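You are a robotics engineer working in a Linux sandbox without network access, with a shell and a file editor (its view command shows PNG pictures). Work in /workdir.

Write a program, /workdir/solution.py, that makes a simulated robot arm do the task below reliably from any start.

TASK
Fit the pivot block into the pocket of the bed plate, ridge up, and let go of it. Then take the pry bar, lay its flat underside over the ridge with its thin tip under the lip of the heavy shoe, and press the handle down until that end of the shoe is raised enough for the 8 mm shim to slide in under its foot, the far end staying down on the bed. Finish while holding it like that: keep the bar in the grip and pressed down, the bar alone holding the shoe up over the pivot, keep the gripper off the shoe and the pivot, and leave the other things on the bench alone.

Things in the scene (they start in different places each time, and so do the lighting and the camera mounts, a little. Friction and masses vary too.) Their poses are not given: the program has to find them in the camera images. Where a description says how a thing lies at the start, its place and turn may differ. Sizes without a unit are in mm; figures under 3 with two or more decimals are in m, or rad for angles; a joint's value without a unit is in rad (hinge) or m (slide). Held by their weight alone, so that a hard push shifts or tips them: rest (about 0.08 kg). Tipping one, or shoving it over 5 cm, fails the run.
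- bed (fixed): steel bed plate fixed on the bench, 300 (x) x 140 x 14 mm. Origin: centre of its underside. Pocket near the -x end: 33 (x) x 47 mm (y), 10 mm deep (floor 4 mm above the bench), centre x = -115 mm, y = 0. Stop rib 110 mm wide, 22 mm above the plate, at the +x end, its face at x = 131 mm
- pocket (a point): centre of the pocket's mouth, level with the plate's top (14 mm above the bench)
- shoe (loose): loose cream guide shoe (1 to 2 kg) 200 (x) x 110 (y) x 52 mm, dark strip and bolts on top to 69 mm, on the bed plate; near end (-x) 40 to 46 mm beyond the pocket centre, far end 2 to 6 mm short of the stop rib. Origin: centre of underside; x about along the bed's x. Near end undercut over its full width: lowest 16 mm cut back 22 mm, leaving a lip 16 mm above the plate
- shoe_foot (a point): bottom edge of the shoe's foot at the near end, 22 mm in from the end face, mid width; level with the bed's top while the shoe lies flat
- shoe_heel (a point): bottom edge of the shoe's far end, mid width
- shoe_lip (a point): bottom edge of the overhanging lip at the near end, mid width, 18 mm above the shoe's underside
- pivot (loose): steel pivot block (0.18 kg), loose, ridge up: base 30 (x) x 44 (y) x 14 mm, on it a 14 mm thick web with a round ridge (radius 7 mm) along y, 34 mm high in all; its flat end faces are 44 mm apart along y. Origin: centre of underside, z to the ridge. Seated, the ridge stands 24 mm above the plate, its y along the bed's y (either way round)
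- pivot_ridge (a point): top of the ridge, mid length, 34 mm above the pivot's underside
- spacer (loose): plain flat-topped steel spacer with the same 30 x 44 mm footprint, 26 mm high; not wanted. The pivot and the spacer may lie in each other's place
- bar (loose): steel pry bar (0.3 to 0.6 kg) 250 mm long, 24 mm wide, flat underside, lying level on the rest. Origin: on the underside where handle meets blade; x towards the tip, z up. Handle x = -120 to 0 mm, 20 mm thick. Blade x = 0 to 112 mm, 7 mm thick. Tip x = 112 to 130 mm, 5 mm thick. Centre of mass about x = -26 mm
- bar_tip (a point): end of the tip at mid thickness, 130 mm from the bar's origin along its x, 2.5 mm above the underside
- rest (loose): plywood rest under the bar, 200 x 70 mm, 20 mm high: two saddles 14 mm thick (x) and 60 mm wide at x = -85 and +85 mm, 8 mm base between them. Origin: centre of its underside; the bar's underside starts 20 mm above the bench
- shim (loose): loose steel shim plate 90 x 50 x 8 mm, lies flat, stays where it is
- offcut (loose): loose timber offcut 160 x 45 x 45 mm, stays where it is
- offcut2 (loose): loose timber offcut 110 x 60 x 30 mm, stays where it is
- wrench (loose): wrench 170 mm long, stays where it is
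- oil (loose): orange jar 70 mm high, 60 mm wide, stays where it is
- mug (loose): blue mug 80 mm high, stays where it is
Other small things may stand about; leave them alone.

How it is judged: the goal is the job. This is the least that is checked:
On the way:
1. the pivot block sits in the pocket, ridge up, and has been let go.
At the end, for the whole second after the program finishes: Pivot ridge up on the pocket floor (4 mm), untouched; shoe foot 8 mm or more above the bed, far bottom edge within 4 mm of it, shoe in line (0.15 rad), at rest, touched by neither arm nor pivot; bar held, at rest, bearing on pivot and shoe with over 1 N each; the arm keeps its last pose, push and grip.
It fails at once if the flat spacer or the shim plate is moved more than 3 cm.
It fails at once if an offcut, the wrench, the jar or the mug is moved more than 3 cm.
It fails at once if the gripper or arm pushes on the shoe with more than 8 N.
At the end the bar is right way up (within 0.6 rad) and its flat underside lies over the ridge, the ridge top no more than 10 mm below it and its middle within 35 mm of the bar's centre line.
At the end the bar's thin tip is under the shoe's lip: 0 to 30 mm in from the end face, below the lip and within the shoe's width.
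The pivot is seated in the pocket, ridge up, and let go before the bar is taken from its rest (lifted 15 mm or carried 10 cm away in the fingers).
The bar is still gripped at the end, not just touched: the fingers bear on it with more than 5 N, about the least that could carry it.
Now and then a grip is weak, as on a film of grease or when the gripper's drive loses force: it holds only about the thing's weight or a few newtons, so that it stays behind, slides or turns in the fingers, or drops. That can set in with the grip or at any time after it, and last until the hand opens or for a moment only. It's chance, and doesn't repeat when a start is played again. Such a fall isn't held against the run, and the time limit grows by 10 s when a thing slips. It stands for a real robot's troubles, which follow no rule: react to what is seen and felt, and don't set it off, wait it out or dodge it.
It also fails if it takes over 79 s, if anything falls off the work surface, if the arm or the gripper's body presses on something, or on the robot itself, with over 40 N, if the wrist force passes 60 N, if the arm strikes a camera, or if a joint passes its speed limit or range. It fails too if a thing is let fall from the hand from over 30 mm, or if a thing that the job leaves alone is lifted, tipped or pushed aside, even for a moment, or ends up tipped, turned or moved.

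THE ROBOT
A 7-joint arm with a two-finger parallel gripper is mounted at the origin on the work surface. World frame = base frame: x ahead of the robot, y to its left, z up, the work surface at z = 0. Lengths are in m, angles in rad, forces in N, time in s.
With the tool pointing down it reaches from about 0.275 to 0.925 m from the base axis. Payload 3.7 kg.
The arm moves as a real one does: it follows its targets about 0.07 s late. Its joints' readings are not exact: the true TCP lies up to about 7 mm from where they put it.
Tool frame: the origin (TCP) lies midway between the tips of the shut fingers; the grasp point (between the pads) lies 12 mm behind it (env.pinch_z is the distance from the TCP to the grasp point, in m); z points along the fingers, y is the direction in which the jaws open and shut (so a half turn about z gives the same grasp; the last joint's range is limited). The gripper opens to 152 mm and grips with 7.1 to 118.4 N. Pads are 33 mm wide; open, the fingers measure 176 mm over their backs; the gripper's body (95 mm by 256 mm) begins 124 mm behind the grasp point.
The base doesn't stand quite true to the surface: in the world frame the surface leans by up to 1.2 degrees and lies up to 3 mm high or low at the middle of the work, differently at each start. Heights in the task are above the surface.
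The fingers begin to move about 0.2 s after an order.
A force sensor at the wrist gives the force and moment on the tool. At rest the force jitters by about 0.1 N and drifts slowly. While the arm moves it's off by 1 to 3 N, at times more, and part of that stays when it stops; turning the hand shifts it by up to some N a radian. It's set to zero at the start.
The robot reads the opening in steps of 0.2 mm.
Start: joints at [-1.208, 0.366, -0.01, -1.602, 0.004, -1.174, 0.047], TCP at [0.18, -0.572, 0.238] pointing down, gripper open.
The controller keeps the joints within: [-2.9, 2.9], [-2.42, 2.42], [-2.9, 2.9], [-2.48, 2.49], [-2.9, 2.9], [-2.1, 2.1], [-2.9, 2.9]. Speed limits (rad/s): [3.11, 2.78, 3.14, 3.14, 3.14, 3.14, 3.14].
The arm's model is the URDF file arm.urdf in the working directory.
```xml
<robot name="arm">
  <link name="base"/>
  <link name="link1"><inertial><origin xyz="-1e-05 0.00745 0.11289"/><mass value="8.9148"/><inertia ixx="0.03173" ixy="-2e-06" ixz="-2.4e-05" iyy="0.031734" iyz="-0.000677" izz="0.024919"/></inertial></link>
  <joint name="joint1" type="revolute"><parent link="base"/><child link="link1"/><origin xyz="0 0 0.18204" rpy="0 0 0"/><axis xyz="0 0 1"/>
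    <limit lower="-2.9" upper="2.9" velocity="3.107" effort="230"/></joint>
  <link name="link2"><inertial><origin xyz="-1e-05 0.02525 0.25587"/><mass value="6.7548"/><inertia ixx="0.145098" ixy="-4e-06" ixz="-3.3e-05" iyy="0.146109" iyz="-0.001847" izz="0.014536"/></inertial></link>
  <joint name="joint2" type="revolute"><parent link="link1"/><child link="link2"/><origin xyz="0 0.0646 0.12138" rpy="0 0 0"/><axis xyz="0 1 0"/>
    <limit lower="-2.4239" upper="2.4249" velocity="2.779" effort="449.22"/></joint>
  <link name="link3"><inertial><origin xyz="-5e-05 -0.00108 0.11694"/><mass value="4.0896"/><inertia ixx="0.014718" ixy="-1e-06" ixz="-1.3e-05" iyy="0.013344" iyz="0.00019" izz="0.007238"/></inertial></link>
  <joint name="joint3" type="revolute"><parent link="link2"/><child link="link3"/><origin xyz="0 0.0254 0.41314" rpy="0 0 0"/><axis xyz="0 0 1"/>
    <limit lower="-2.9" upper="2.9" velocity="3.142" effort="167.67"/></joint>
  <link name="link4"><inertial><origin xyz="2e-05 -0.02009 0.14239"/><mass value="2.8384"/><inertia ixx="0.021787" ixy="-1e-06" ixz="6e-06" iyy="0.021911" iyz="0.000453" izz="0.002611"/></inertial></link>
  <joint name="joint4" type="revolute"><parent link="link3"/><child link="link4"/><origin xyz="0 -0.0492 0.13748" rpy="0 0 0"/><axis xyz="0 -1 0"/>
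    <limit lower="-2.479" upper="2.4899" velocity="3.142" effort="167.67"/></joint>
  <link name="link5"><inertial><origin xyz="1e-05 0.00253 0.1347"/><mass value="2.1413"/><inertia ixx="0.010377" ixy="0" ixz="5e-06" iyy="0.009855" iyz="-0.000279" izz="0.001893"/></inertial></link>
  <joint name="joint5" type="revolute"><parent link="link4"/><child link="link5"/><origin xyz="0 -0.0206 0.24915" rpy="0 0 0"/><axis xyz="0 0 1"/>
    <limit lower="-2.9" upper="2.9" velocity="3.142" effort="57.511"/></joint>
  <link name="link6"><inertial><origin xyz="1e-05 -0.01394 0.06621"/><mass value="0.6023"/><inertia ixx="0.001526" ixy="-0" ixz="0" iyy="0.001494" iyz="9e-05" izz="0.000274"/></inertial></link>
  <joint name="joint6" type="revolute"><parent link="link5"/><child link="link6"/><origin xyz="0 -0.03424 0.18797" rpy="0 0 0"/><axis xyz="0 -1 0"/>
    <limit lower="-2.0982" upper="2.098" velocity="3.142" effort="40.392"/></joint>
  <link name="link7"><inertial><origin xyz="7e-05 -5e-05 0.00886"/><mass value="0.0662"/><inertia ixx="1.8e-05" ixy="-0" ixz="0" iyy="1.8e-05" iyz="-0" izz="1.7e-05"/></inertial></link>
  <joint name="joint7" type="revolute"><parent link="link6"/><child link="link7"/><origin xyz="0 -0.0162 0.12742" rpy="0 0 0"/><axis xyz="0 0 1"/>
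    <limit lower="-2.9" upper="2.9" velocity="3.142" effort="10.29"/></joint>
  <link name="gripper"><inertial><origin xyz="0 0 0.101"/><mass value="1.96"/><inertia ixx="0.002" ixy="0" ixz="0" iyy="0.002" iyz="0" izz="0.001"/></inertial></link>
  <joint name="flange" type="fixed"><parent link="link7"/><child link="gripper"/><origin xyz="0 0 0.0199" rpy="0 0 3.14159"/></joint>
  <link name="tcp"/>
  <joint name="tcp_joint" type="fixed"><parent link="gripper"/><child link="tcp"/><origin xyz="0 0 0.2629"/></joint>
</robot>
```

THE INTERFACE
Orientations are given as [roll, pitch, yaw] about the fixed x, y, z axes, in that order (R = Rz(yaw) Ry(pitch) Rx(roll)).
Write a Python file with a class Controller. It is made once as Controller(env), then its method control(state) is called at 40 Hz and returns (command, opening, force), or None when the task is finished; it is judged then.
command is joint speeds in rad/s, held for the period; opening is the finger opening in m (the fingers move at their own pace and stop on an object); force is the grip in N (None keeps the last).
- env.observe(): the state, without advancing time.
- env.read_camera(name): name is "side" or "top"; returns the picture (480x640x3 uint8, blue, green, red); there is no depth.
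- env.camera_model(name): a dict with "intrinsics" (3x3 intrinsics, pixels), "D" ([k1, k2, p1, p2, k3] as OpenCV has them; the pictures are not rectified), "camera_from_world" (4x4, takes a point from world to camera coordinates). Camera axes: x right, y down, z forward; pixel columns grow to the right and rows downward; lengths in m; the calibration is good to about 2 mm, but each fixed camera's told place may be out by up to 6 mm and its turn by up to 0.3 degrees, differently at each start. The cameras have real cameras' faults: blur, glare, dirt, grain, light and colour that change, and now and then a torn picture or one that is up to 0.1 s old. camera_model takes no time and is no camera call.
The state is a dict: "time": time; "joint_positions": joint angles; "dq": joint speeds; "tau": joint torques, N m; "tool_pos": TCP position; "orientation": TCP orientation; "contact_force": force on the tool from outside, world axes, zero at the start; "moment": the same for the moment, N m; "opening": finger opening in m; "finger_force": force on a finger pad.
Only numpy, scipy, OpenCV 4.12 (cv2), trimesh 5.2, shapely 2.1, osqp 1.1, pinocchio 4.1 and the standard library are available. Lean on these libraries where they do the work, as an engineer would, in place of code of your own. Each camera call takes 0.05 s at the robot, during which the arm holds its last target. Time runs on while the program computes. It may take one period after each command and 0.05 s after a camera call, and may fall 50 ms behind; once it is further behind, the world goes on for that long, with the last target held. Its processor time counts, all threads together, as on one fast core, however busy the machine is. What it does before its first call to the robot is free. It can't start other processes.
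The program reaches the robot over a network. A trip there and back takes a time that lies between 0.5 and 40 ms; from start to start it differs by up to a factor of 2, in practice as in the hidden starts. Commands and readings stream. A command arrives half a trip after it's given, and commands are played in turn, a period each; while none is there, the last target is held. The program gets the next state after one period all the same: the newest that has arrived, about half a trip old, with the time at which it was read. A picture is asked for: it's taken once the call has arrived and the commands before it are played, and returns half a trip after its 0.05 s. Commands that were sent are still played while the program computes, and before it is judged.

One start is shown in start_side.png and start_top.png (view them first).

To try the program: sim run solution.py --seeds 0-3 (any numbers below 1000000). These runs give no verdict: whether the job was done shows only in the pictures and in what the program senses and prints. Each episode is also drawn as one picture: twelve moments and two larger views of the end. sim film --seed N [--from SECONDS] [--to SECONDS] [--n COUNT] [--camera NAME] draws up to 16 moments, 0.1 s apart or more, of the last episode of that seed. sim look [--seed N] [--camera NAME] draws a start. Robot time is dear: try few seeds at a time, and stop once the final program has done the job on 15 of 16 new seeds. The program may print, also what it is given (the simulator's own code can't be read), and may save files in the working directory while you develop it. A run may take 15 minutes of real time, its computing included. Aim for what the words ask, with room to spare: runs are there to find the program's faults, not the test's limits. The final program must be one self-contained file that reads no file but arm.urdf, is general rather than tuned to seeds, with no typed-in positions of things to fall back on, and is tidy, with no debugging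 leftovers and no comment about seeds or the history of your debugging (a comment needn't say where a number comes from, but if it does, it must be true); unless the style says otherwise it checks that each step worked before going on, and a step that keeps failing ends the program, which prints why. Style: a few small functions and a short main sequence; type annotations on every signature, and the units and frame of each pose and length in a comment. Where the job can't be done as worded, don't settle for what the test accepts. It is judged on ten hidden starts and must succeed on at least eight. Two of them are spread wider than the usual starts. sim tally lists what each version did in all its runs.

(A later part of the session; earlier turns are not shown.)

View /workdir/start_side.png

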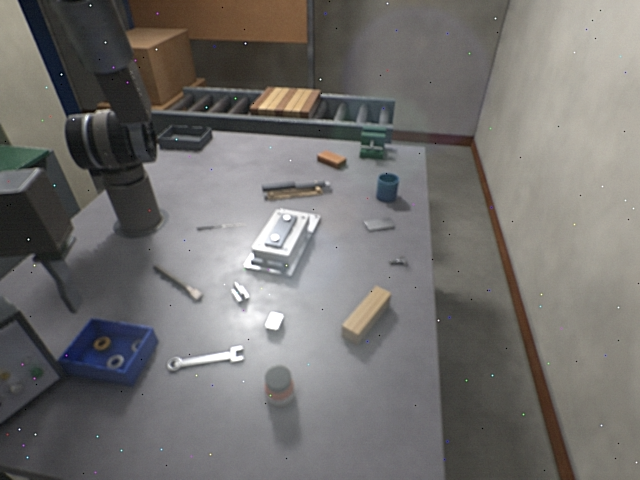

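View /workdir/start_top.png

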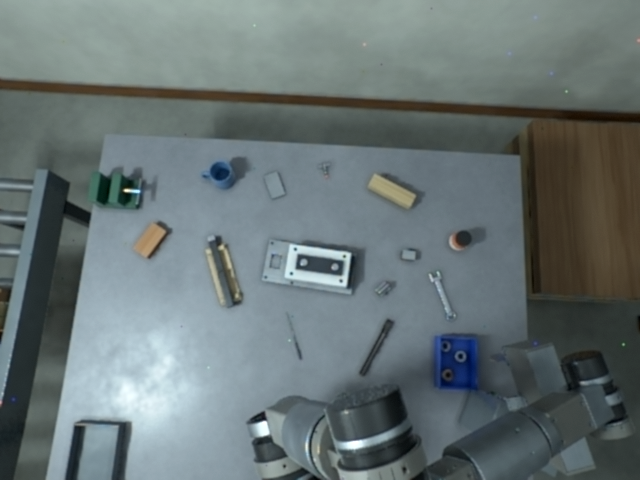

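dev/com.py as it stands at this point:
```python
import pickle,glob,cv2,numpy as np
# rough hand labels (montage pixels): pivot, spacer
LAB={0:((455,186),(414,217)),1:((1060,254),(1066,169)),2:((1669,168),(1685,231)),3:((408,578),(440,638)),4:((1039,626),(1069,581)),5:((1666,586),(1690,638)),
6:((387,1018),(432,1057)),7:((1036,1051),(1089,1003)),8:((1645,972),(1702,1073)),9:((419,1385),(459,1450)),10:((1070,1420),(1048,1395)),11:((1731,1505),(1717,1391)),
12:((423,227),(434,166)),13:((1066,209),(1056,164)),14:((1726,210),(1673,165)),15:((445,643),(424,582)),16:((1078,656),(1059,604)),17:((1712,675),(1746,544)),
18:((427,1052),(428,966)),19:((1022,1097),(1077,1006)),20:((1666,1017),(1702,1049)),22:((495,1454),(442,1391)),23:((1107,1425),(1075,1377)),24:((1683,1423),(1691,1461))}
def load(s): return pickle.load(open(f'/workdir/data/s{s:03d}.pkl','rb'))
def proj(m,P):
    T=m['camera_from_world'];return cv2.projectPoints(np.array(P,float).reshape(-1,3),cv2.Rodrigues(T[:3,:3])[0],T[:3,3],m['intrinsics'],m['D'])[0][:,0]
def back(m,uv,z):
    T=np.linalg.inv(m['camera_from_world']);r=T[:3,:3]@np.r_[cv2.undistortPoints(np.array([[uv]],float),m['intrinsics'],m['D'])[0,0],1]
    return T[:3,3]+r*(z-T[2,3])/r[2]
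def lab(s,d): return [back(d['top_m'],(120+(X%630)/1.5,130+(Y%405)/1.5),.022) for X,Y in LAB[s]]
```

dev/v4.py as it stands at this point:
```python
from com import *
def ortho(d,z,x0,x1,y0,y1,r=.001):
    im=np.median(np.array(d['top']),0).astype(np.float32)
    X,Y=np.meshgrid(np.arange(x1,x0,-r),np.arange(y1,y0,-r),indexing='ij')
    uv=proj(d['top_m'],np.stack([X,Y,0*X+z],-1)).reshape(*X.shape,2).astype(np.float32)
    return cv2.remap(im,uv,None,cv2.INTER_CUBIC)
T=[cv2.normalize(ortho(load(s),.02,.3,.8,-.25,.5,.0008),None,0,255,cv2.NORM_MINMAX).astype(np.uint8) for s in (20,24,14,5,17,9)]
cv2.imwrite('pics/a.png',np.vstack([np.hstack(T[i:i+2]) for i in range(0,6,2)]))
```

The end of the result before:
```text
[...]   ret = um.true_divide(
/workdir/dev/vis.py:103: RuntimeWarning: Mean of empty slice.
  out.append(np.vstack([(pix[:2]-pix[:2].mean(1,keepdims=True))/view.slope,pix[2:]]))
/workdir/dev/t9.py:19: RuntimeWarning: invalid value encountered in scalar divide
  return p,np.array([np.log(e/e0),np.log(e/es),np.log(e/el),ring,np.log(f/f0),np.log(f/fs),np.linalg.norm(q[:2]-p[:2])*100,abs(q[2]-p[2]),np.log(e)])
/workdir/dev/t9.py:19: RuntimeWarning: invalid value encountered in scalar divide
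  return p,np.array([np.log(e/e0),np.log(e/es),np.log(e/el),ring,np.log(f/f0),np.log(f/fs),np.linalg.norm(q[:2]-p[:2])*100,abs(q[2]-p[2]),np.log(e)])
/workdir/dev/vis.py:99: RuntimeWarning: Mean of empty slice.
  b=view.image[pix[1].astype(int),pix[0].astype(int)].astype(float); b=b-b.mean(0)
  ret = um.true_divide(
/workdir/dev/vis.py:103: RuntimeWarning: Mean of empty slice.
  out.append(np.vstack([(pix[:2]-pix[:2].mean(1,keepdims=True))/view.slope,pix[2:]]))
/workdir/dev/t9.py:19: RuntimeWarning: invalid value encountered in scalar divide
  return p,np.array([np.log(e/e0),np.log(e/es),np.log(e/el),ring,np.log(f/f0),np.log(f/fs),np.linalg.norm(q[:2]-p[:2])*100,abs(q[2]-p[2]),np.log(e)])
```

```bash
cd /workdir; cat > part_vision.py <<'E'
"""Seat the pivot in the bed's pocket, then lever the shoe up with the pry bar.

The cameras place things to about a centimetre; the rest is found by touch.
Units are m, rad, N and s, and poses are in the world (base) frame, unless a comment says otherwise.
A "spot" is a pose on the bench: [x, y, yaw].
"""
from __future__ import annotations

from collections.abc import Callable, Generator, Iterable, Sequence
from itertools import product
from typing import Any

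import cv2
import numpy as np
import pinocchio as pin
from scipy.optimize import least_squares

Array = np.ndarray
Pose = pin.SE3
Solid = list[Array]  # convex parts, lowest first; each is (faces, 4 corners, xyz)
Steps = Generator[tuple[Array, float, float], dict, Any]  # yields commands, is sent states

cv2.setNumThreads(1)
MM = 1e-3
X, Y, Z = np.eye(3)


class StepFailed(Exception):
    """A step did not have the effect it should have."""


def turn(axis: str, angle: float) -> Pose:
    """Rotation by angle (rad) about the "x", "y" or "z" axis."""
    return Pose(pin.utils.rotate(axis, float(angle)), np.zeros(3))


def shift(x: float = 0.0, y: float = 0.0, z: float = 0.0) -> Pose:
    """Translation (m)."""
    return Pose(np.eye(3), np.array([x, y, z], float))


def pose_of(spot: Array, z: float = 0.0) -> Pose:
    """Upright world pose of a spot at height z (m)."""
    return shift(spot[0], spot[1], z) * turn("z", spot[2])


def nudged(spot: Array, dx: float = 0.0, dy: float = 0.0, dyaw: float = 0.0) -> Array:
    """The spot moved in its own frame (m, m, rad)."""
    c, s = np.cos(spot[2]), np.sin(spot[2])
    return spot[:3] + [c * dx - s * dy, s * dx + c * dy, dyaw]


# ---------------------------------------------------------------- shapes (given in mm, own frame)

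def prism(profile: Sequence[tuple[float, float]], half_width: float, y: float = 0.0) -> Array:
    """Faces (m) of an x-z profile drawn out along y, anticlockwise seen from outside."""
    a, b = y - half_width, y + half_width
    faces = [[(x0, a, z0), (x1, a, z1), (x1, b, z1), (x0, b, z0)]
             for (x0, z0), (x1, z1) in zip(profile, profile[1:])]
    (x0, z0), (x1, _), z1 = profile[0], profile[-1], max(z for _, z in profile)
    end = [(x0, z0), (x1, z0), (x1, z1), (x0, z1)]
    return np.array(faces + [[(x, a, z) for x, z in end], [(x, b, z) for x, z in end[::-1]]]) * MM


def box(x0: float, x1: float, half_width: float, z0: float, z1: float, y: float = 0.0) -> Array:
    """Faces (m) of a box, without its underside."""
    return prism([(x0, z0), (x0, z1), (x1, z1), (x1, z0)], half_width, y)


def patches(xs: Iterable[float], ys: Iterable[float], half_x: float, half_y: float, z: float) -> Array:
    """Flat rectangles (m) at height z, centred on each x and y."""
    return np.array([box(x - half_x, x + half_x, half_y, z, z, y)[1] for x, y in product(xs, ys)])


def placed(solid: Solid, spot: Array, z: float = 0.0) -> Solid:
    """The solid in the world frame, its origin at the spot and z (m) above the bench."""
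    pose = pose_of(spot, z)
    return [part @ pose.rotation.T + pose.translation for part in solid]


PIVOT = [box(-15, 15, 22, 0, 14), prism([(-7, 14), (-7, 28), (-3, 33), (3, 33), (7, 28), (7, 14)], 22)]
SPACER = [box(-15, 15, 22, 0, 26)]
RAIL = [part * [1, 4, 1] for part in PIVOT]  # a pivot without ends: how any long edge looks
NOTHING = [patches([0], [0], 0.1, 0.1, 0)]
BED = [box(-35, 265, 70, 0, 14), box(246, 258, 55, 14, 36)]  # origin under the pocket
SHOE = [box(-100, 100, 55, 14, 66), patches([-80, 80], [-40, 40], 4, 4, 66),  # origin on the bench
        box(-75, 75, 24, 66, 76), patches([-51, 51], [0], 10, 10, 82)]
BAR = [patches([-50, 50], [-25, 25], 50, 25, -5),  # whatever shows beside the bar
       box(112, 130, 12, 0, 5), box(0, 112, 12, 0, 7), box(-120, 0, 12, 0, 20)]
BED_HOLES = [(-23, -58), (-23, 58)]  # dark bolt holes, mm from the pocket's centre
POCKET_RIM = [*product((-15, 15), (-15, 0, 15)), *product((-8, 8), (-22, 22))]  # mm, likewise
REST_HEIGHT = 0.020  # m, the bar's underside above the bench

# ---------------------------------------------------------------- vision

CELL = 0.003  # m, cell of the plan view
GRID = np.stack(np.meshgrid(np.arange(0.05, 0.96, CELL), np.arange(-0.75, 0.75, CELL), indexing="ij"), -1)
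REACH = (0.275, 0.925)  # m from the base axis
BLUR = 1.5  # px, width of an edge in the pictures
SHADOW = 0.38  # drop of log brightness in a shadow


class View:
    """A still picture (log brightness, median of several frames) with its camera model."""

    def __init__(self, env: Any, name: str, frames: int = 5) -> None:
        still = np.median([env.read_camera(name) for _ in range(frames)], axis=0)
        self.image = np.log(still + 20).astype(np.float32)
        self.grey = self.image.mean(2)
        self.model = env.camera_model(name)

    def project(self, points: Array) -> Array:
        """World points (..., 3) to pixels (..., 2)."""
        extrinsic, k = self.model["camera_from_world"], self.model["intrinsics"]
        k1, k2, p1, p2, k3 = self.model["D"]
        local = points @ extrinsic[:3, :3].T + extrinsic[:3, 3]
        x, y = local[..., 0] / local[..., 2], local[..., 1] / local[..., 2]
        r = x * x + y * y
        gain = 1 + r * (k1 + r * (k2 + r * k3)) + 2 * p1 * y + 2 * p2 * x
        pixels = [k[0, 0] * (x * gain + p2 * r) + k[0, 2], k[1, 1] * (y * gain + p1 * r) + k[1, 2]]
        return np.stack(pixels, -1).astype(np.float32)

    def sample(self, image: Array, points: Array) -> Array:
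        """Values of a picture at world points (rows, columns, 3)."""
        return cv2.remap(image, self.project(points), None, cv2.INTER_CUBIC, borderMode=cv2.BORDER_REPLICATE)

    def plan(self, z: float) -> Array:
        """The picture redrawn on GRID, true for things at height z (m)."""
        return self.sample(self.image, np.dstack([GRID, np.full(GRID.shape[:2], z)]))

    def window(self, solid: Solid, margin: int) -> Array:
        """Pixels (u, v, 1 by n) within margin (px) of the outline of a solid in the world frame."""
        mask = np.zeros(self.grey.shape, np.uint8)
        corners = self.project(np.concatenate(solid)).reshape(-1, 2).clip(0, np.array(mask.shape[::-1]) - 1)
        hull = cv2.convexHull(corners.round().astype(np.int32))
        cv2.polylines(cv2.fillConvexPoly(mask, hull, 1), [hull], True, 1, 2 * margin)
        u, v = cv2.findNonZero(mask)[:, 0].T
        return np.array([u, v, np.ones_like(u)], np.float32)

    def coverage(self, faces: Array, pixels: Array) -> Array:
        """Share of each pixel that each face (world frame) covers; 0 if it is turned away."""
        quads = self.project(faces)
        edges = np.roll(quads, -1, 1) - quads
        normals = edges[..., ::-1] * np.float32([1, -1]) / (np.linalg.norm(edges, axis=2, keepdims=True) + 1e-6)
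        inside = np.tanh(np.dstack([normals, -(normals * quads).sum(2)]) / BLUR @ pixels)
        facing = np.clip(5 * (normals[:, 0, 1] * normals[:, 1, 0] - normals[:, 0, 0] * normals[:, 1, 1]) - 1, 0, 1)
        return np.maximum(inside[:, :2] + inside[:, 2:], 0).prod(1) * facing[:, None] / 4

    def residual(self, solid: Solid, pixels: Array, sun: Array | None) -> Array:
        """Picture minus a drawing of the solid in which each face has its best-fitting colour.

        sun is the shadow's run along world x and y for each unit of height.
        """
        faces = np.concatenate(solid)
        seen = self.image[pixels[1].astype(int), pixels[0].astype(int)].astype(float)
        layers, clear = [(pixels[:2] - pixels[:2].mean(1, keepdims=True)) / 300, pixels[2:]], 1.0
        for part in np.split(self.coverage(faces, pixels), np.cumsum([len(p) for p in solid])[:-1])[::-1]:
            layers.append(part * clear)
            clear = clear * np.maximum(1 - part.sum(0), 0)
        if sun is not None:
            shade = self.coverage(faces + faces[..., 2:] * np.r_[sun, -1], pixels).sum(0)
            seen += SHADOW * (np.minimum(shade, 1) * clear)[:, None]
        seen -= seen.mean(0)
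        basis, damping = np.vstack(layers).astype(float), 0.03
        colours = np.linalg.solve(basis @ basis.T + damping * np.eye(len(basis)), basis @ seen)
        return np.vstack([seen - basis.T @ colours, colours * damping ** 0.5]).ravel()

    def fit(self, solid: Solid, starts: Iterable[Array], pixels: Array, sun: Array | None = None,
            z: float = 0.0) -> tuple[Array, float]:
        """Refine the best of the starting spots; return it with the log of its squared misfit."""
        return refine(lambda spot: self.residual(placed(solid, spot, z), pixels, sun), starts, [0.003, 0.003, 0.05])


def refine(residual: Callable[[Array], Array], starts: Iterable[Array], scale: list[float]) -> tuple[Array, float]:
    """Least squares from the best of the starts; return the parameters and the log of the misfit."""
    start = min(starts, key=lambda p: np.sum(residual(p) ** 2))
    result = least_squares(lambda d: residual(start + (d - 1) * scale), np.ones(len(start)),
                           diff_step=None, jac=lambda d: slopes(lambda e: residual(start + (e - 1) * scale), d),
                           max_nfev=8, xtol=1e-2, ftol=2e-3)
    return start + (result.x - 1) * scale, float(np.log(result.cost))


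def slopes(function: Callable[[Array], Array], at: Array) -> Array:
    """Jacobian by forward differences."""
    value = function(at)
    return np.array([(function(at + 0.05 * e) - value) / 0.05 for e in np.eye(len(at))]).T


def around(spot: Array, dxs: Iterable[float], dys: Iterable[float], dyaws: Iterable[float] = (0.0,)) -> list[Array]:
    """Spots on a grid (m, m, rad) in the frame of the given one."""
    return [nudged(spot, *step) for step in product(dxs, dys, dyaws)]


def peaks(score: Array, yaw: Array, grid: Array, count: int, apart: float = 0.04) -> list[Array]:
    """The best-scoring spots within the arm's reach, at least apart (m) from each other."""
    radius = np.linalg.norm(grid, axis=2)
    score, spots = np.where((radius > REACH[0]) & (radius < REACH[1]), score, -np.inf), []
    for _ in range(count):
        best = np.unravel_index(score.argmax(), score.shape)
        spots.append(np.r_[grid[best], yaw[best]])
        score[np.hypot(grid[..., 0] - grid[best][0], grid[..., 1] - grid[best][1]) < apart] = -np.inf
    return spots


def sweep(plan: Array, score: Callable[[Callable], Array], count: int = 1) -> list[Array]:
    """The spots where a pattern scores best; score reads the plan through at(xs, ys), mm in the pattern's frame."""
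    pad, (rows, columns) = 45, plan.shape
    padded, yaws = np.pad(plan, pad, "edge"), np.radians(np.arange(0, 180, 4))

    def at(yaw: float, xs: Sequence[float], ys: Sequence[float]) -> Array:
        offsets = (np.array([*product(xs, ys)]) @ turn("z", -yaw).rotation[:2, :2] * MM / CELL).round().astype(int)
        values = np.array([padded[i:i + rows:2, j:j + columns:2] for i, j in offsets + pad])
        return values.reshape(len(xs), len(ys), *values.shape[1:])

    scores = np.array([score(lambda xs, ys: at(yaw, xs, ys)) for yaw in yaws])
    return peaks(scores.max(0), yaws[scores.argmax(0)], GRID[::2, ::2], count, 0.1)


def shoe_pattern(at: Callable) -> Array:
    """A bright frame round a dark strip."""
    frame = np.minimum(at([-55, 0, 55], [-42, 42]).min((0, 1)), at([-88, 88], [-15, 15]).min((0, 1)))
    strip = at([-60, -25, 0, 25, 60], [-15, 15]).mean(0).max(0)
    return frame - strip + np.minimum(frame - at([-60, 0, 60], [-85, 85]).mean((0, 1)), 0)


def stripe_pattern(at: Callable) -> Array:
    """A bar-sized stripe that is lower in value than both its sides."""
    values = at(range(-90, 91, 20), [-21, 0, 21])
    halves = values.reshape(2, 5, *values.shape[1:]).mean(1)
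    return (np.minimum(halves[:, 0], halves[:, 2]) - halves[:, 1]).min(0)


def find_pocket(top: View) -> tuple[Array, Array]:
    """Spots of the pocket (x towards the shoe) and of the shoe."""
    starts = sweep(top.plan(0.07).mean(2), shoe_pattern)
    shoe, _ = top.fit(SHOE, starts, top.window(placed(SHOE, starts[0]), 2))
    dark = cv2.GaussianBlur(top.grey, (0, 0), 2.0) - cv2.GaussianBlur(top.grey, (0, 0), 0.7)
    marks = np.array(BED_HOLES + POCKET_RIM) @ [MM, MM * 1j]

    def darkest(spots: Array) -> tuple[Array, float]:
        points = spots[:, :1] + 1j * spots[:, 1:2] + marks * np.exp(1j * spots[:, 2:])
        values = top.sample(dark, np.dstack([points.real, points.imag, np.full(points.shape, 0.014)]))
        scores = values[:, :2].min(1) + values[:, :2].mean(1) + values[:, 2:].mean(1) / 2
        return spots[scores.argmax()], scores.max()

    steps = np.linspace(-1, 1, 11)
    ends = [nudged(nudged(shoe, dyaw=flip), -0.143) for flip in (0, np.pi)]  # the pocket is beyond one of them
    rough, _ = darkest(np.vstack([around(end, steps * 0.008, steps * 0.014, steps * 0.06) for end in ends]))
    pocket, contrast = darkest(np.array(around(rough, steps * 0.002, steps * 0.002, steps * 0.015)))
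    if contrast < 0.08:
        raise StepFailed("the bed's pocket is not in the picture")
    return pocket, shoe


def find_sun(top: View, pocket: Array, shoe: Array) -> Array:
    """Run of shadows along world x and y for each unit of height, from the shoe's shadow."""
    solid = placed(BED, pocket) + placed(SHOE, shoe)
    pixels = top.window(solid, 25)[:, ::7]
    starts = [np.array([np.cos(a), np.sin(a)]) for a in np.radians(np.arange(0, 360, 20))]
    return refine(lambda sun: top.residual(solid, pixels, sun), starts, [0.1, 0.1])[0]


def streaks(top: View, count: int) -> list[Array]:
    """Spots of small, free-standing things with parallel lines on them (y along the lines)."""
    plan = top.plan(0.026).mean(2)
    gx, gy = np.gradient(plan - cv2.GaussianBlur(plan, (0, 0), 1.5))
    radius = np.hypot(*np.mgrid[-15:16, -15:16]) * CELL
    disc, ring = np.exp(-(radius / 0.016) ** 2), 1.0 * (np.abs(radius - 0.038) < 0.007)
    along, across, clutter = [cv2.filter2D(values, -1, kernel / kernel.sum()) for values, kernel in
                              ((gx * gx - gy * gy, disc), (2 * gx * gy, disc), (np.hypot(gx, gy), ring))]
    return peaks(np.hypot(along, across) ** 0.5 / (clutter + 0.003), np.arctan2(across, along) / 2, GRID, count)


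def pivot_evidence(top: View, side: View, spot: Array, sun: Array) -> tuple[float, Array]:
    """How much better an upright pivot explains both pictures than other shapes do, and its spot."""
    near, wide = np.linspace(-0.006, 0.006, 3), np.linspace(-0.012, 0.012, 5)
    pixels = top.window(placed([box(-20, 20, 24, 0, 34)], spot), 5)
    spot, pivot = top.fit(PIVOT, around(spot, near, near), pixels, sun)
    block, spacer = top.fit(SPACER, around(spot, near, near, np.radians(range(0, 180, 30))), pixels, sun)
    _, rail = top.fit(RAIL, around(spot, near, [0]), pixels, sun)
    nothing = np.log(np.sum(top.residual(placed(NOTHING, spot), pixels, None) ** 2) / 2)
    pixels = side.window(placed([box(-22, 22, 28, 0, 36)], spot), 4)
    other, pivot2 = side.fit(PIVOT, around(spot, wide, wide), pixels, sun)
    _, spacer2 = side.fit(SPACER, around(np.r_[other[:2], block[2]], wide, wide), pixels, sun)
    nothing2 = np.log(np.sum(side.residual(placed(NOTHING, spot), pixels, None) ** 2) / 2)
    ridged = spacer - pivot + spacer2 - pivot2
    discord = 100 * max(np.linalg.norm((other - spot)[:2]) - 0.015, 0) + 4 * abs(other[2] - spot[2])
    solid = nothing + rail - 2 * pivot + nothing2 - pivot2
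    return solid + 2 * ridged - 6 * max(0.5 - ridged, 0) - discord, spot


def find_pivot(top: View, side: View, pocket: Array, sun: Array) -> Array:
    """Spot of the pivot, standing ridge up."""
    bench = cv2.medianBlur((top.image * 40).astype(np.uint8), 61) / np.float32(40)
    angles = np.radians(np.arange(0, 360, 10))
    ring = 0.042 * np.dstack([np.cos(angles), np.sin(angles), np.full(angles.shape, 0.2)])
    foreign = np.abs(top.image - bench).max(2)
    spots = []
    for spot in streaks(top, 30):
        local = pose_of(pocket).actInv(np.r_[spot[:2], 0])
        on_bed = -0.04 < local[0] < 0.27 and abs(local[1]) < 0.075
        bare = np.mean(top.sample(foreign, ring + np.r_[spot[:2], 0]) < 0.09)
        if not on_bed and bare > 0.2:
            spots.append((bare, spot))
    found = []
    for bare, spot in spots[:14]:
        evidence, spot = pivot_evidence(top, side, spot, sun)
        found.append((evidence - 3 * max(0.7 - bare, 0), spot))
    print('CAND', len(spots), [(round(e, 1), s.round(3).tolist()) for e, s in sorted(found, key=lambda f: -f[0])[:3]])
    evidence, spot = max(found, key=lambda f: f[0])
    return spot


def tip_evidence(top: View, side: View, bar: Array) -> float:
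    """How well a bar's spot agrees with a bright tip (top view) and a thick dark handle (side view)."""
    def grey(view: View, points: Any) -> Array:
        return view.sample(view.grey, placed([np.array(points) * MM], bar)[0])

    tip = grey(top, [[(121, y, 25) for y in (-5, 0, 5)]]).mean()
    beside = grey(top, [[(121, -21, 25), (121, 21, 25), (139, 0, 25)]])
    handle = grey(side, [[(x, 0, z) for x in range(-85, -24, 10)] for z in range(-10, 60, 3)]).mean(1).min()
    return 2 * tip - beside.max() - np.median(beside) - handle


def fit_bar(top: View, side: View, rough: Array, z: float) -> Array:
    """Spot of the bar, its underside at height z (m), from a rough one that may face either way."""
    pixels = top.window(placed([box(-150, 150, 15, 0, 20)], rough, z), 2)
    spots = []
    for flip in (0, np.pi):
        starts = around(nudged(rough, dyaw=flip), np.linspace(-0.04, 0.04, 11), [-0.006, 0, 0.006])
        spot, _ = top.fit(BAR, starts, pixels[:, ::2], z=z)
        spots.append(top.fit(BAR, [spot], top.window(placed([box(-140, 140, 12, 0, 15)], spot, z), 3), z=z)[0])
    return max(spots, key=lambda spot: tip_evidence(top, side, spot))


def find_bar(top: View, side: View) -> Array:
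    """Spot of the bar: a grey stripe across the yellow plywood of its rest."""
    yellow = top.plan(0.03) @ np.float32([-1, 0.5, 0.5])
    yellow = cv2.GaussianBlur(np.maximum(yellow - np.median(yellow), 0), (0, 0), 1)
    return fit_bar(top, side, sweep(yellow, stripe_pattern)[0], REST_HEIGHT)


def tall_things(top: View, rest: Array) -> Array:
    """World x, y of the cells taken by the mug, the jar and the offcuts, which all are coloured."""
    plan = top.plan(0.05)
    tint = plan[..., 2] - plan[..., 0]
    coloured = np.abs(tint - np.median(tint)) > 0.17
    cells = GRID[cv2.morphologyEx(coloured.astype(np.uint8), cv2.MORPH_OPEN, np.ones((3, 3))) > 0]
    local = (cells - rest[:2]) @ pose_of(rest).rotation[:2, :2]
    return cells[(np.abs(local) > [0.135, 0.06]).any(1)]


def clear_skew(pocket: Array, obstacles: Array) -> float:
    """The least angle (rad) between bar and bed at which the handle comes down clear of tall things."""
    def merit(skew: float) -> float:
        local = (obstacles - pocket[:2]) @ turn("z", pocket[2] + skew).rotation[:2, :2]
        gaps = np.hypot(*np.maximum(np.abs(local + [0.1, 0]) - [0.1, 0.012], 0).T)
        print(round(np.degrees(skew)), round(gaps.min(initial=1) * 1e3), end='; ')
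        return gaps.min(initial=0.02) - 0.01 * abs(skew)

    return max(np.radians(np.arange(-28, 29, 4)), key=merit)
E
cat > dev/t10.py <<'E'
import sys,time;sys.path.insert(0,'/workdir')
from com import *
from part_vision import *
class Env:
    def __init__(s,d):s.d=d;s.i=0
    def read_camera(s,n):s.i+=1;return s.d[n][s.i%5]
    def camera_model(s,n):return s.d[n+'_m']
T=[]
for s in LAB:
    d=load(s);e=Env(d);t=[time.process_time()];k=lambda:t.append(time.process_time())
    top,side=View(e,'top'),View(e,'side');k()
    po,sh=find_pocket(top);k();sun=find_sun(top,po,sh);k();pv=find_pivot(top,side,po,sun);k();b=find_bar(top,side);k();ob=tall_things(top,b)
    import io,contextlib
    with contextlib.redirect_stdout(io.StringIO()):sk=clear_skew(po,ob)
    k()
    print(s,'OK' if np.linalg.norm(pv[:2]-lab(s,d)[0][:2])<.02 else 'WRONG',po.round(3),sun.round(2),b.round(3),np.degrees(sk).round(),np.diff(t).round(2))
    im=(np.exp(top.plan(.05))-20).clip(0,255).astype(np.uint8)
    ij=((ob-GRID[0,0])/CELL).round().astype(int);im[ij[:,0],ij[:,1],2]=255
    q=placed([box(-200,55,12,0,0)],nudged(po,dyaw=sk))[0][1];cv2.polylines(im,[((q[:,:2]-GRID[0,0])/CELL)[:,::-1].round().astype(np.int32)],True,(0,255,0))
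    T.append(im[::-1,::-1][:250,:475])
cv2.imwrite('pics/a.png',np.vstack([np.hstack(T[i:i+4]) for i in range(0,24,4)]))
E
export OPENBLAS_NUM_THREADS=1; python3 dev/t10.py | sed 's/np.float64//g'
```

View /workdir/pics/a.png

```text
CAND 25 [((11.9), [0.55, -0.396, -1.265]), ((1.6), [0.507, -0.52, -1.664]), ((-1.8), [0.092, 0.744, -1.66])]
0 OK [0.681 0.119 4.419] [ 0.21 -1.24] [0.444 0.392 5.721] 24.0 [0.13 0.16 0.08 2.53 0.31 0.04]
CAND 27 [((5.5), [0.393, -0.315, 1.215]), ((-0.6), [0.611, 0.5, 1.429]), ((-1.9), [0.41, -0.037, 0.277])]
1 OK [ 0.491 -0.011  4.98 ] [-1.29 -0.37] [0.476 0.264 0.191] 0.0 [0.11 0.18 0.12 2.96 0.24 0.03]
CAND 26 [((9.8), [0.579, -0.299, -1.317]), ((2.3), [0.508, -0.485, 1.315]), ((2.0), [0.862, -0.049, -1.262])]
2 OK [0.682 0.076 4.465] [-0.09 -1.3 ] [0.533 0.293 5.76 ] -8.0 [0.13 0.19 0.1  2.53 0.28 0.03]
CAND 20 [((5.5), [0.572, -0.265, -0.063]), ((1.1), [0.61, 0.5, -0.544]), ((0.2), [0.279, -0.49, -0.081])]
3 OK [0.48  0.068 4.755] [-0.1  -1.32] [0.448 0.356 5.712] 0.0 [0.13 0.16 0.1  3.13 0.19 0.03]
CAND 25 [((9.0), [0.495, -0.285, 1.309]), ((3.1), [0.184, -0.216, 1.05]), ((1.3), [0.808, -0.315, -0.328])]
4 OK [0.544 0.177 4.455] [-0.16 -1.4 ] [0.529 0.315 6.113] 0.0 [0.13 0.17 0.09 2.59 0.21 0.02]
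CAND 27 [((-0.1), [0.429, 0.105, -0.195]), ((-0.7), [0.8, 0.36, 0.832]), ((-3.6), [0.29, -0.469, -0.091])]
5 WRONG [0.502 0.097 4.577] [-0.87 -0.88] [0.479 0.252 6.12 ] 0.0 [0.14 0.15 0.07 2.68 0.21 0.03]
CAND 25 [((8.4), [0.512, -0.245, 0.887]), ((3.0), [0.189, -0.217, 1.098]), ((-0.7), [0.591, 0.492, 1.334])]
6 OK [0.632 0.17  4.645] [ 0.81 -1.01] [0.372 0.302 0.352] 0.0 [0.13 0.18 0.1  3.5  0.26 0.03]
CAND 24 [((4.1), [0.453, -0.279, 0.719]), ((1.9), [0.839, -0.068, -1.433]), ((1.1), [0.204, -0.209, 1.078])]
7 OK [0.495 0.079 4.553] [ 0.09 -1.31] [0.541 0.261 5.797] 0.0 [0.13 0.16 0.11 2.7  0.27 0.03]
CAND 22 [((7.0), [0.619, -0.253, 0.658]), ((5.1), [0.191, -0.216, 1.079]), ((3.5), [0.537, 0.5, 1.143])]
8 OK [0.472 0.088 4.877] [ 0.18 -1.33] [0.477 0.353 0.483] 0.0 [0.12 0.18 0.13 2.55 0.23 0.03]
CAND 27 [((9.9), [0.594, -0.31, 1.284]), ((0.7), [0.734, 0.092, 0.966]), ((0.4), [0.86, -0.05, -1.308])]
9 OK [0.489 0.119 4.872] [-0.62 -1.14] [0.586 0.24  5.856] 0.0 [0.14 0.14 0.07 2.66 0.25 0.03]
CAND 26 [((9.0), [0.499, -0.37, 0.763]), ((0.8), [0.52, -0.456, -1.624]), ((-1.9), [0.537, 0.74, 1.559])]
10 OK [0.582 0.079 4.503] [ 0.03 -1.21] [0.518 0.326 6.117] 0.0 [0.13 0.16 0.1  2.8  0.28 0.03]
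CAND 24 [((8.4), [0.341, -0.419, -1.185]), ((0.1), [0.523, 0.479, 0.799]), ((-0.1), [0.849, -0.052, -1.215])]
11 OK [0.536 0.161 4.436] [-0.43 -1.21] [0.381 0.252 0.574] 0.0 [0.11 0.18 0.12 3.24 0.25 0.02]
CAND 21 [((7.7), [0.476, -0.312, 0.304]), ((2.9), [0.76, 0.086, -1.27]), ((2.0), [0.626, 0.458, 1.082])]
12 OK [0.457 0.039 4.519] [-1.11 -0.73] [0.523 0.249 6.166] 0.0 [0.12 0.16 0.13 2.83 0.18 0.02]
CAND 27 [((6.4), [0.501, -0.34, -1.327]), ((1.0), [0.203, -0.202, 1.105]), ((0.1), [0.862, -0.044, -1.2])]
13 OK [0.596 0.006 4.568] [-0.51 -0.9 ] [0.458 0.323 6.106] 0.0 [0.14 0.18 0.06 2.79 0.26 0.03]
CAND 23 [((8.9), [0.492, -0.42, 0.683]), ((0.5), [0.193, -0.206, 1.082]), ((0.5), [0.709, -0.215, -0.384])]
14 OK [0.496 0.099 4.935] [-0.57 -0.93] [0.437 0.454 0.285] 0.0 [0.11 0.18 0.08 2.72 0.26 0.02]
CAND 25 [((9.5), [0.433, -0.345, -0.323]), ((-0.5), [0.199, -0.207, 1.081]), ((-2.3), [0.493, -0.756, 1.543])]
15 OK [0.496 0.121 4.436] [-0.77 -0.61] [0.377 0.428 0.047] 0.0 [0.13 0.16 0.06 2.5  0.24 0.03]
CAND 25 [((6.3), [0.447, -0.376, 0.552]), ((3.2), [0.193, -0.215, 1.103]), ((1.9), [0.776, -0.269, -0.563])]
16 OK [0.611 0.09  4.616] [-0.79 -0.82] [0.516 0.265 6.187] 0.0 [0.15 0.15 0.08 2.67 0.27 0.03]
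CAND 23 [((4.1), [0.362, -0.353, -1.49]), ((3.3), [0.552, 0.516, 0.86]), ((3.2), [0.188, -0.202, 1.088])]
17 OK [ 0.553 -0.068  4.635] [ 0.34 -1.09] [0.513 0.365 5.748] 0.0 [0.14 0.19 0.1  2.69 0.25 0.03]
CAND 24 [((4.7), [0.417, -0.307, 1.458]), ((4.1), [0.61, -0.314, -0.608]), ((2.3), [0.835, -0.065, -1.426])]
18 OK [0.503 0.018 4.463] [-0.79 -1.13] [0.406 0.279 6.249] 0.0 [0.13 0.18 0.11 3.13 0.26 0.03]
CAND 24 [((9.3), [0.347, -0.245, -0.095]), ((-0.8), [0.86, -0.041, -1.183]), ((-3.5), [0.556, 0.742, -1.457])]
19 OK [0.591 0.104 4.449] [-0.09 -1.03] [0.481 0.374 6.006] 0.0 [0.11 0.12 0.06 2.18 0.25 0.02]
CAND 24 [((7.4), [0.5, -0.302, 0.432]), ((4.3), [0.195, -0.209, 1.071]), ((1.0), [0.525, -0.525, 1.337])]
20 OK [0.432 0.177 4.728] [-0.15 -1.25] [0.451 0.373 0.221] 0.0 [0.1  0.17 0.08 2.16 0.19 0.02]
CAND 21 [((8.9), [0.454, -0.461, -0.883]), ((5.7), [0.187, -0.213, 1.096]), ((1.6), [0.266, -0.249, 1.143])]
22 OK [0.58  0.099 4.802] [ 0.8 -0.9] [0.498 0.347 5.951] 0.0 [0.09 0.15 0.09 2.18 0.2  0.02]
CAND 25 [((9.8), [0.487, -0.445, -0.408]), ((4.5), [0.191, -0.212, 1.09]), ((-1.2), [0.233, -0.231, 1.1])]
23 OK [0.712 0.025 4.477] [ 0.27 -1.02] [0.509 0.319 5.829] 0.0 [0.1  0.17 0.07 2.26 0.18 0.02]
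CAND 25 [((9.9), [0.51, -0.285, -0.026]), ((0.4), [0.611, 0.514, -0.67]), ((-0.4), [0.193, -0.201, 1.079])]
24 OK [0.461 0.169 4.721] [-0.01 -1.02] [0.441 0.325 6.035] 0.0 [0.1  0.14 0.05 1.67 0.16 0.02]
```

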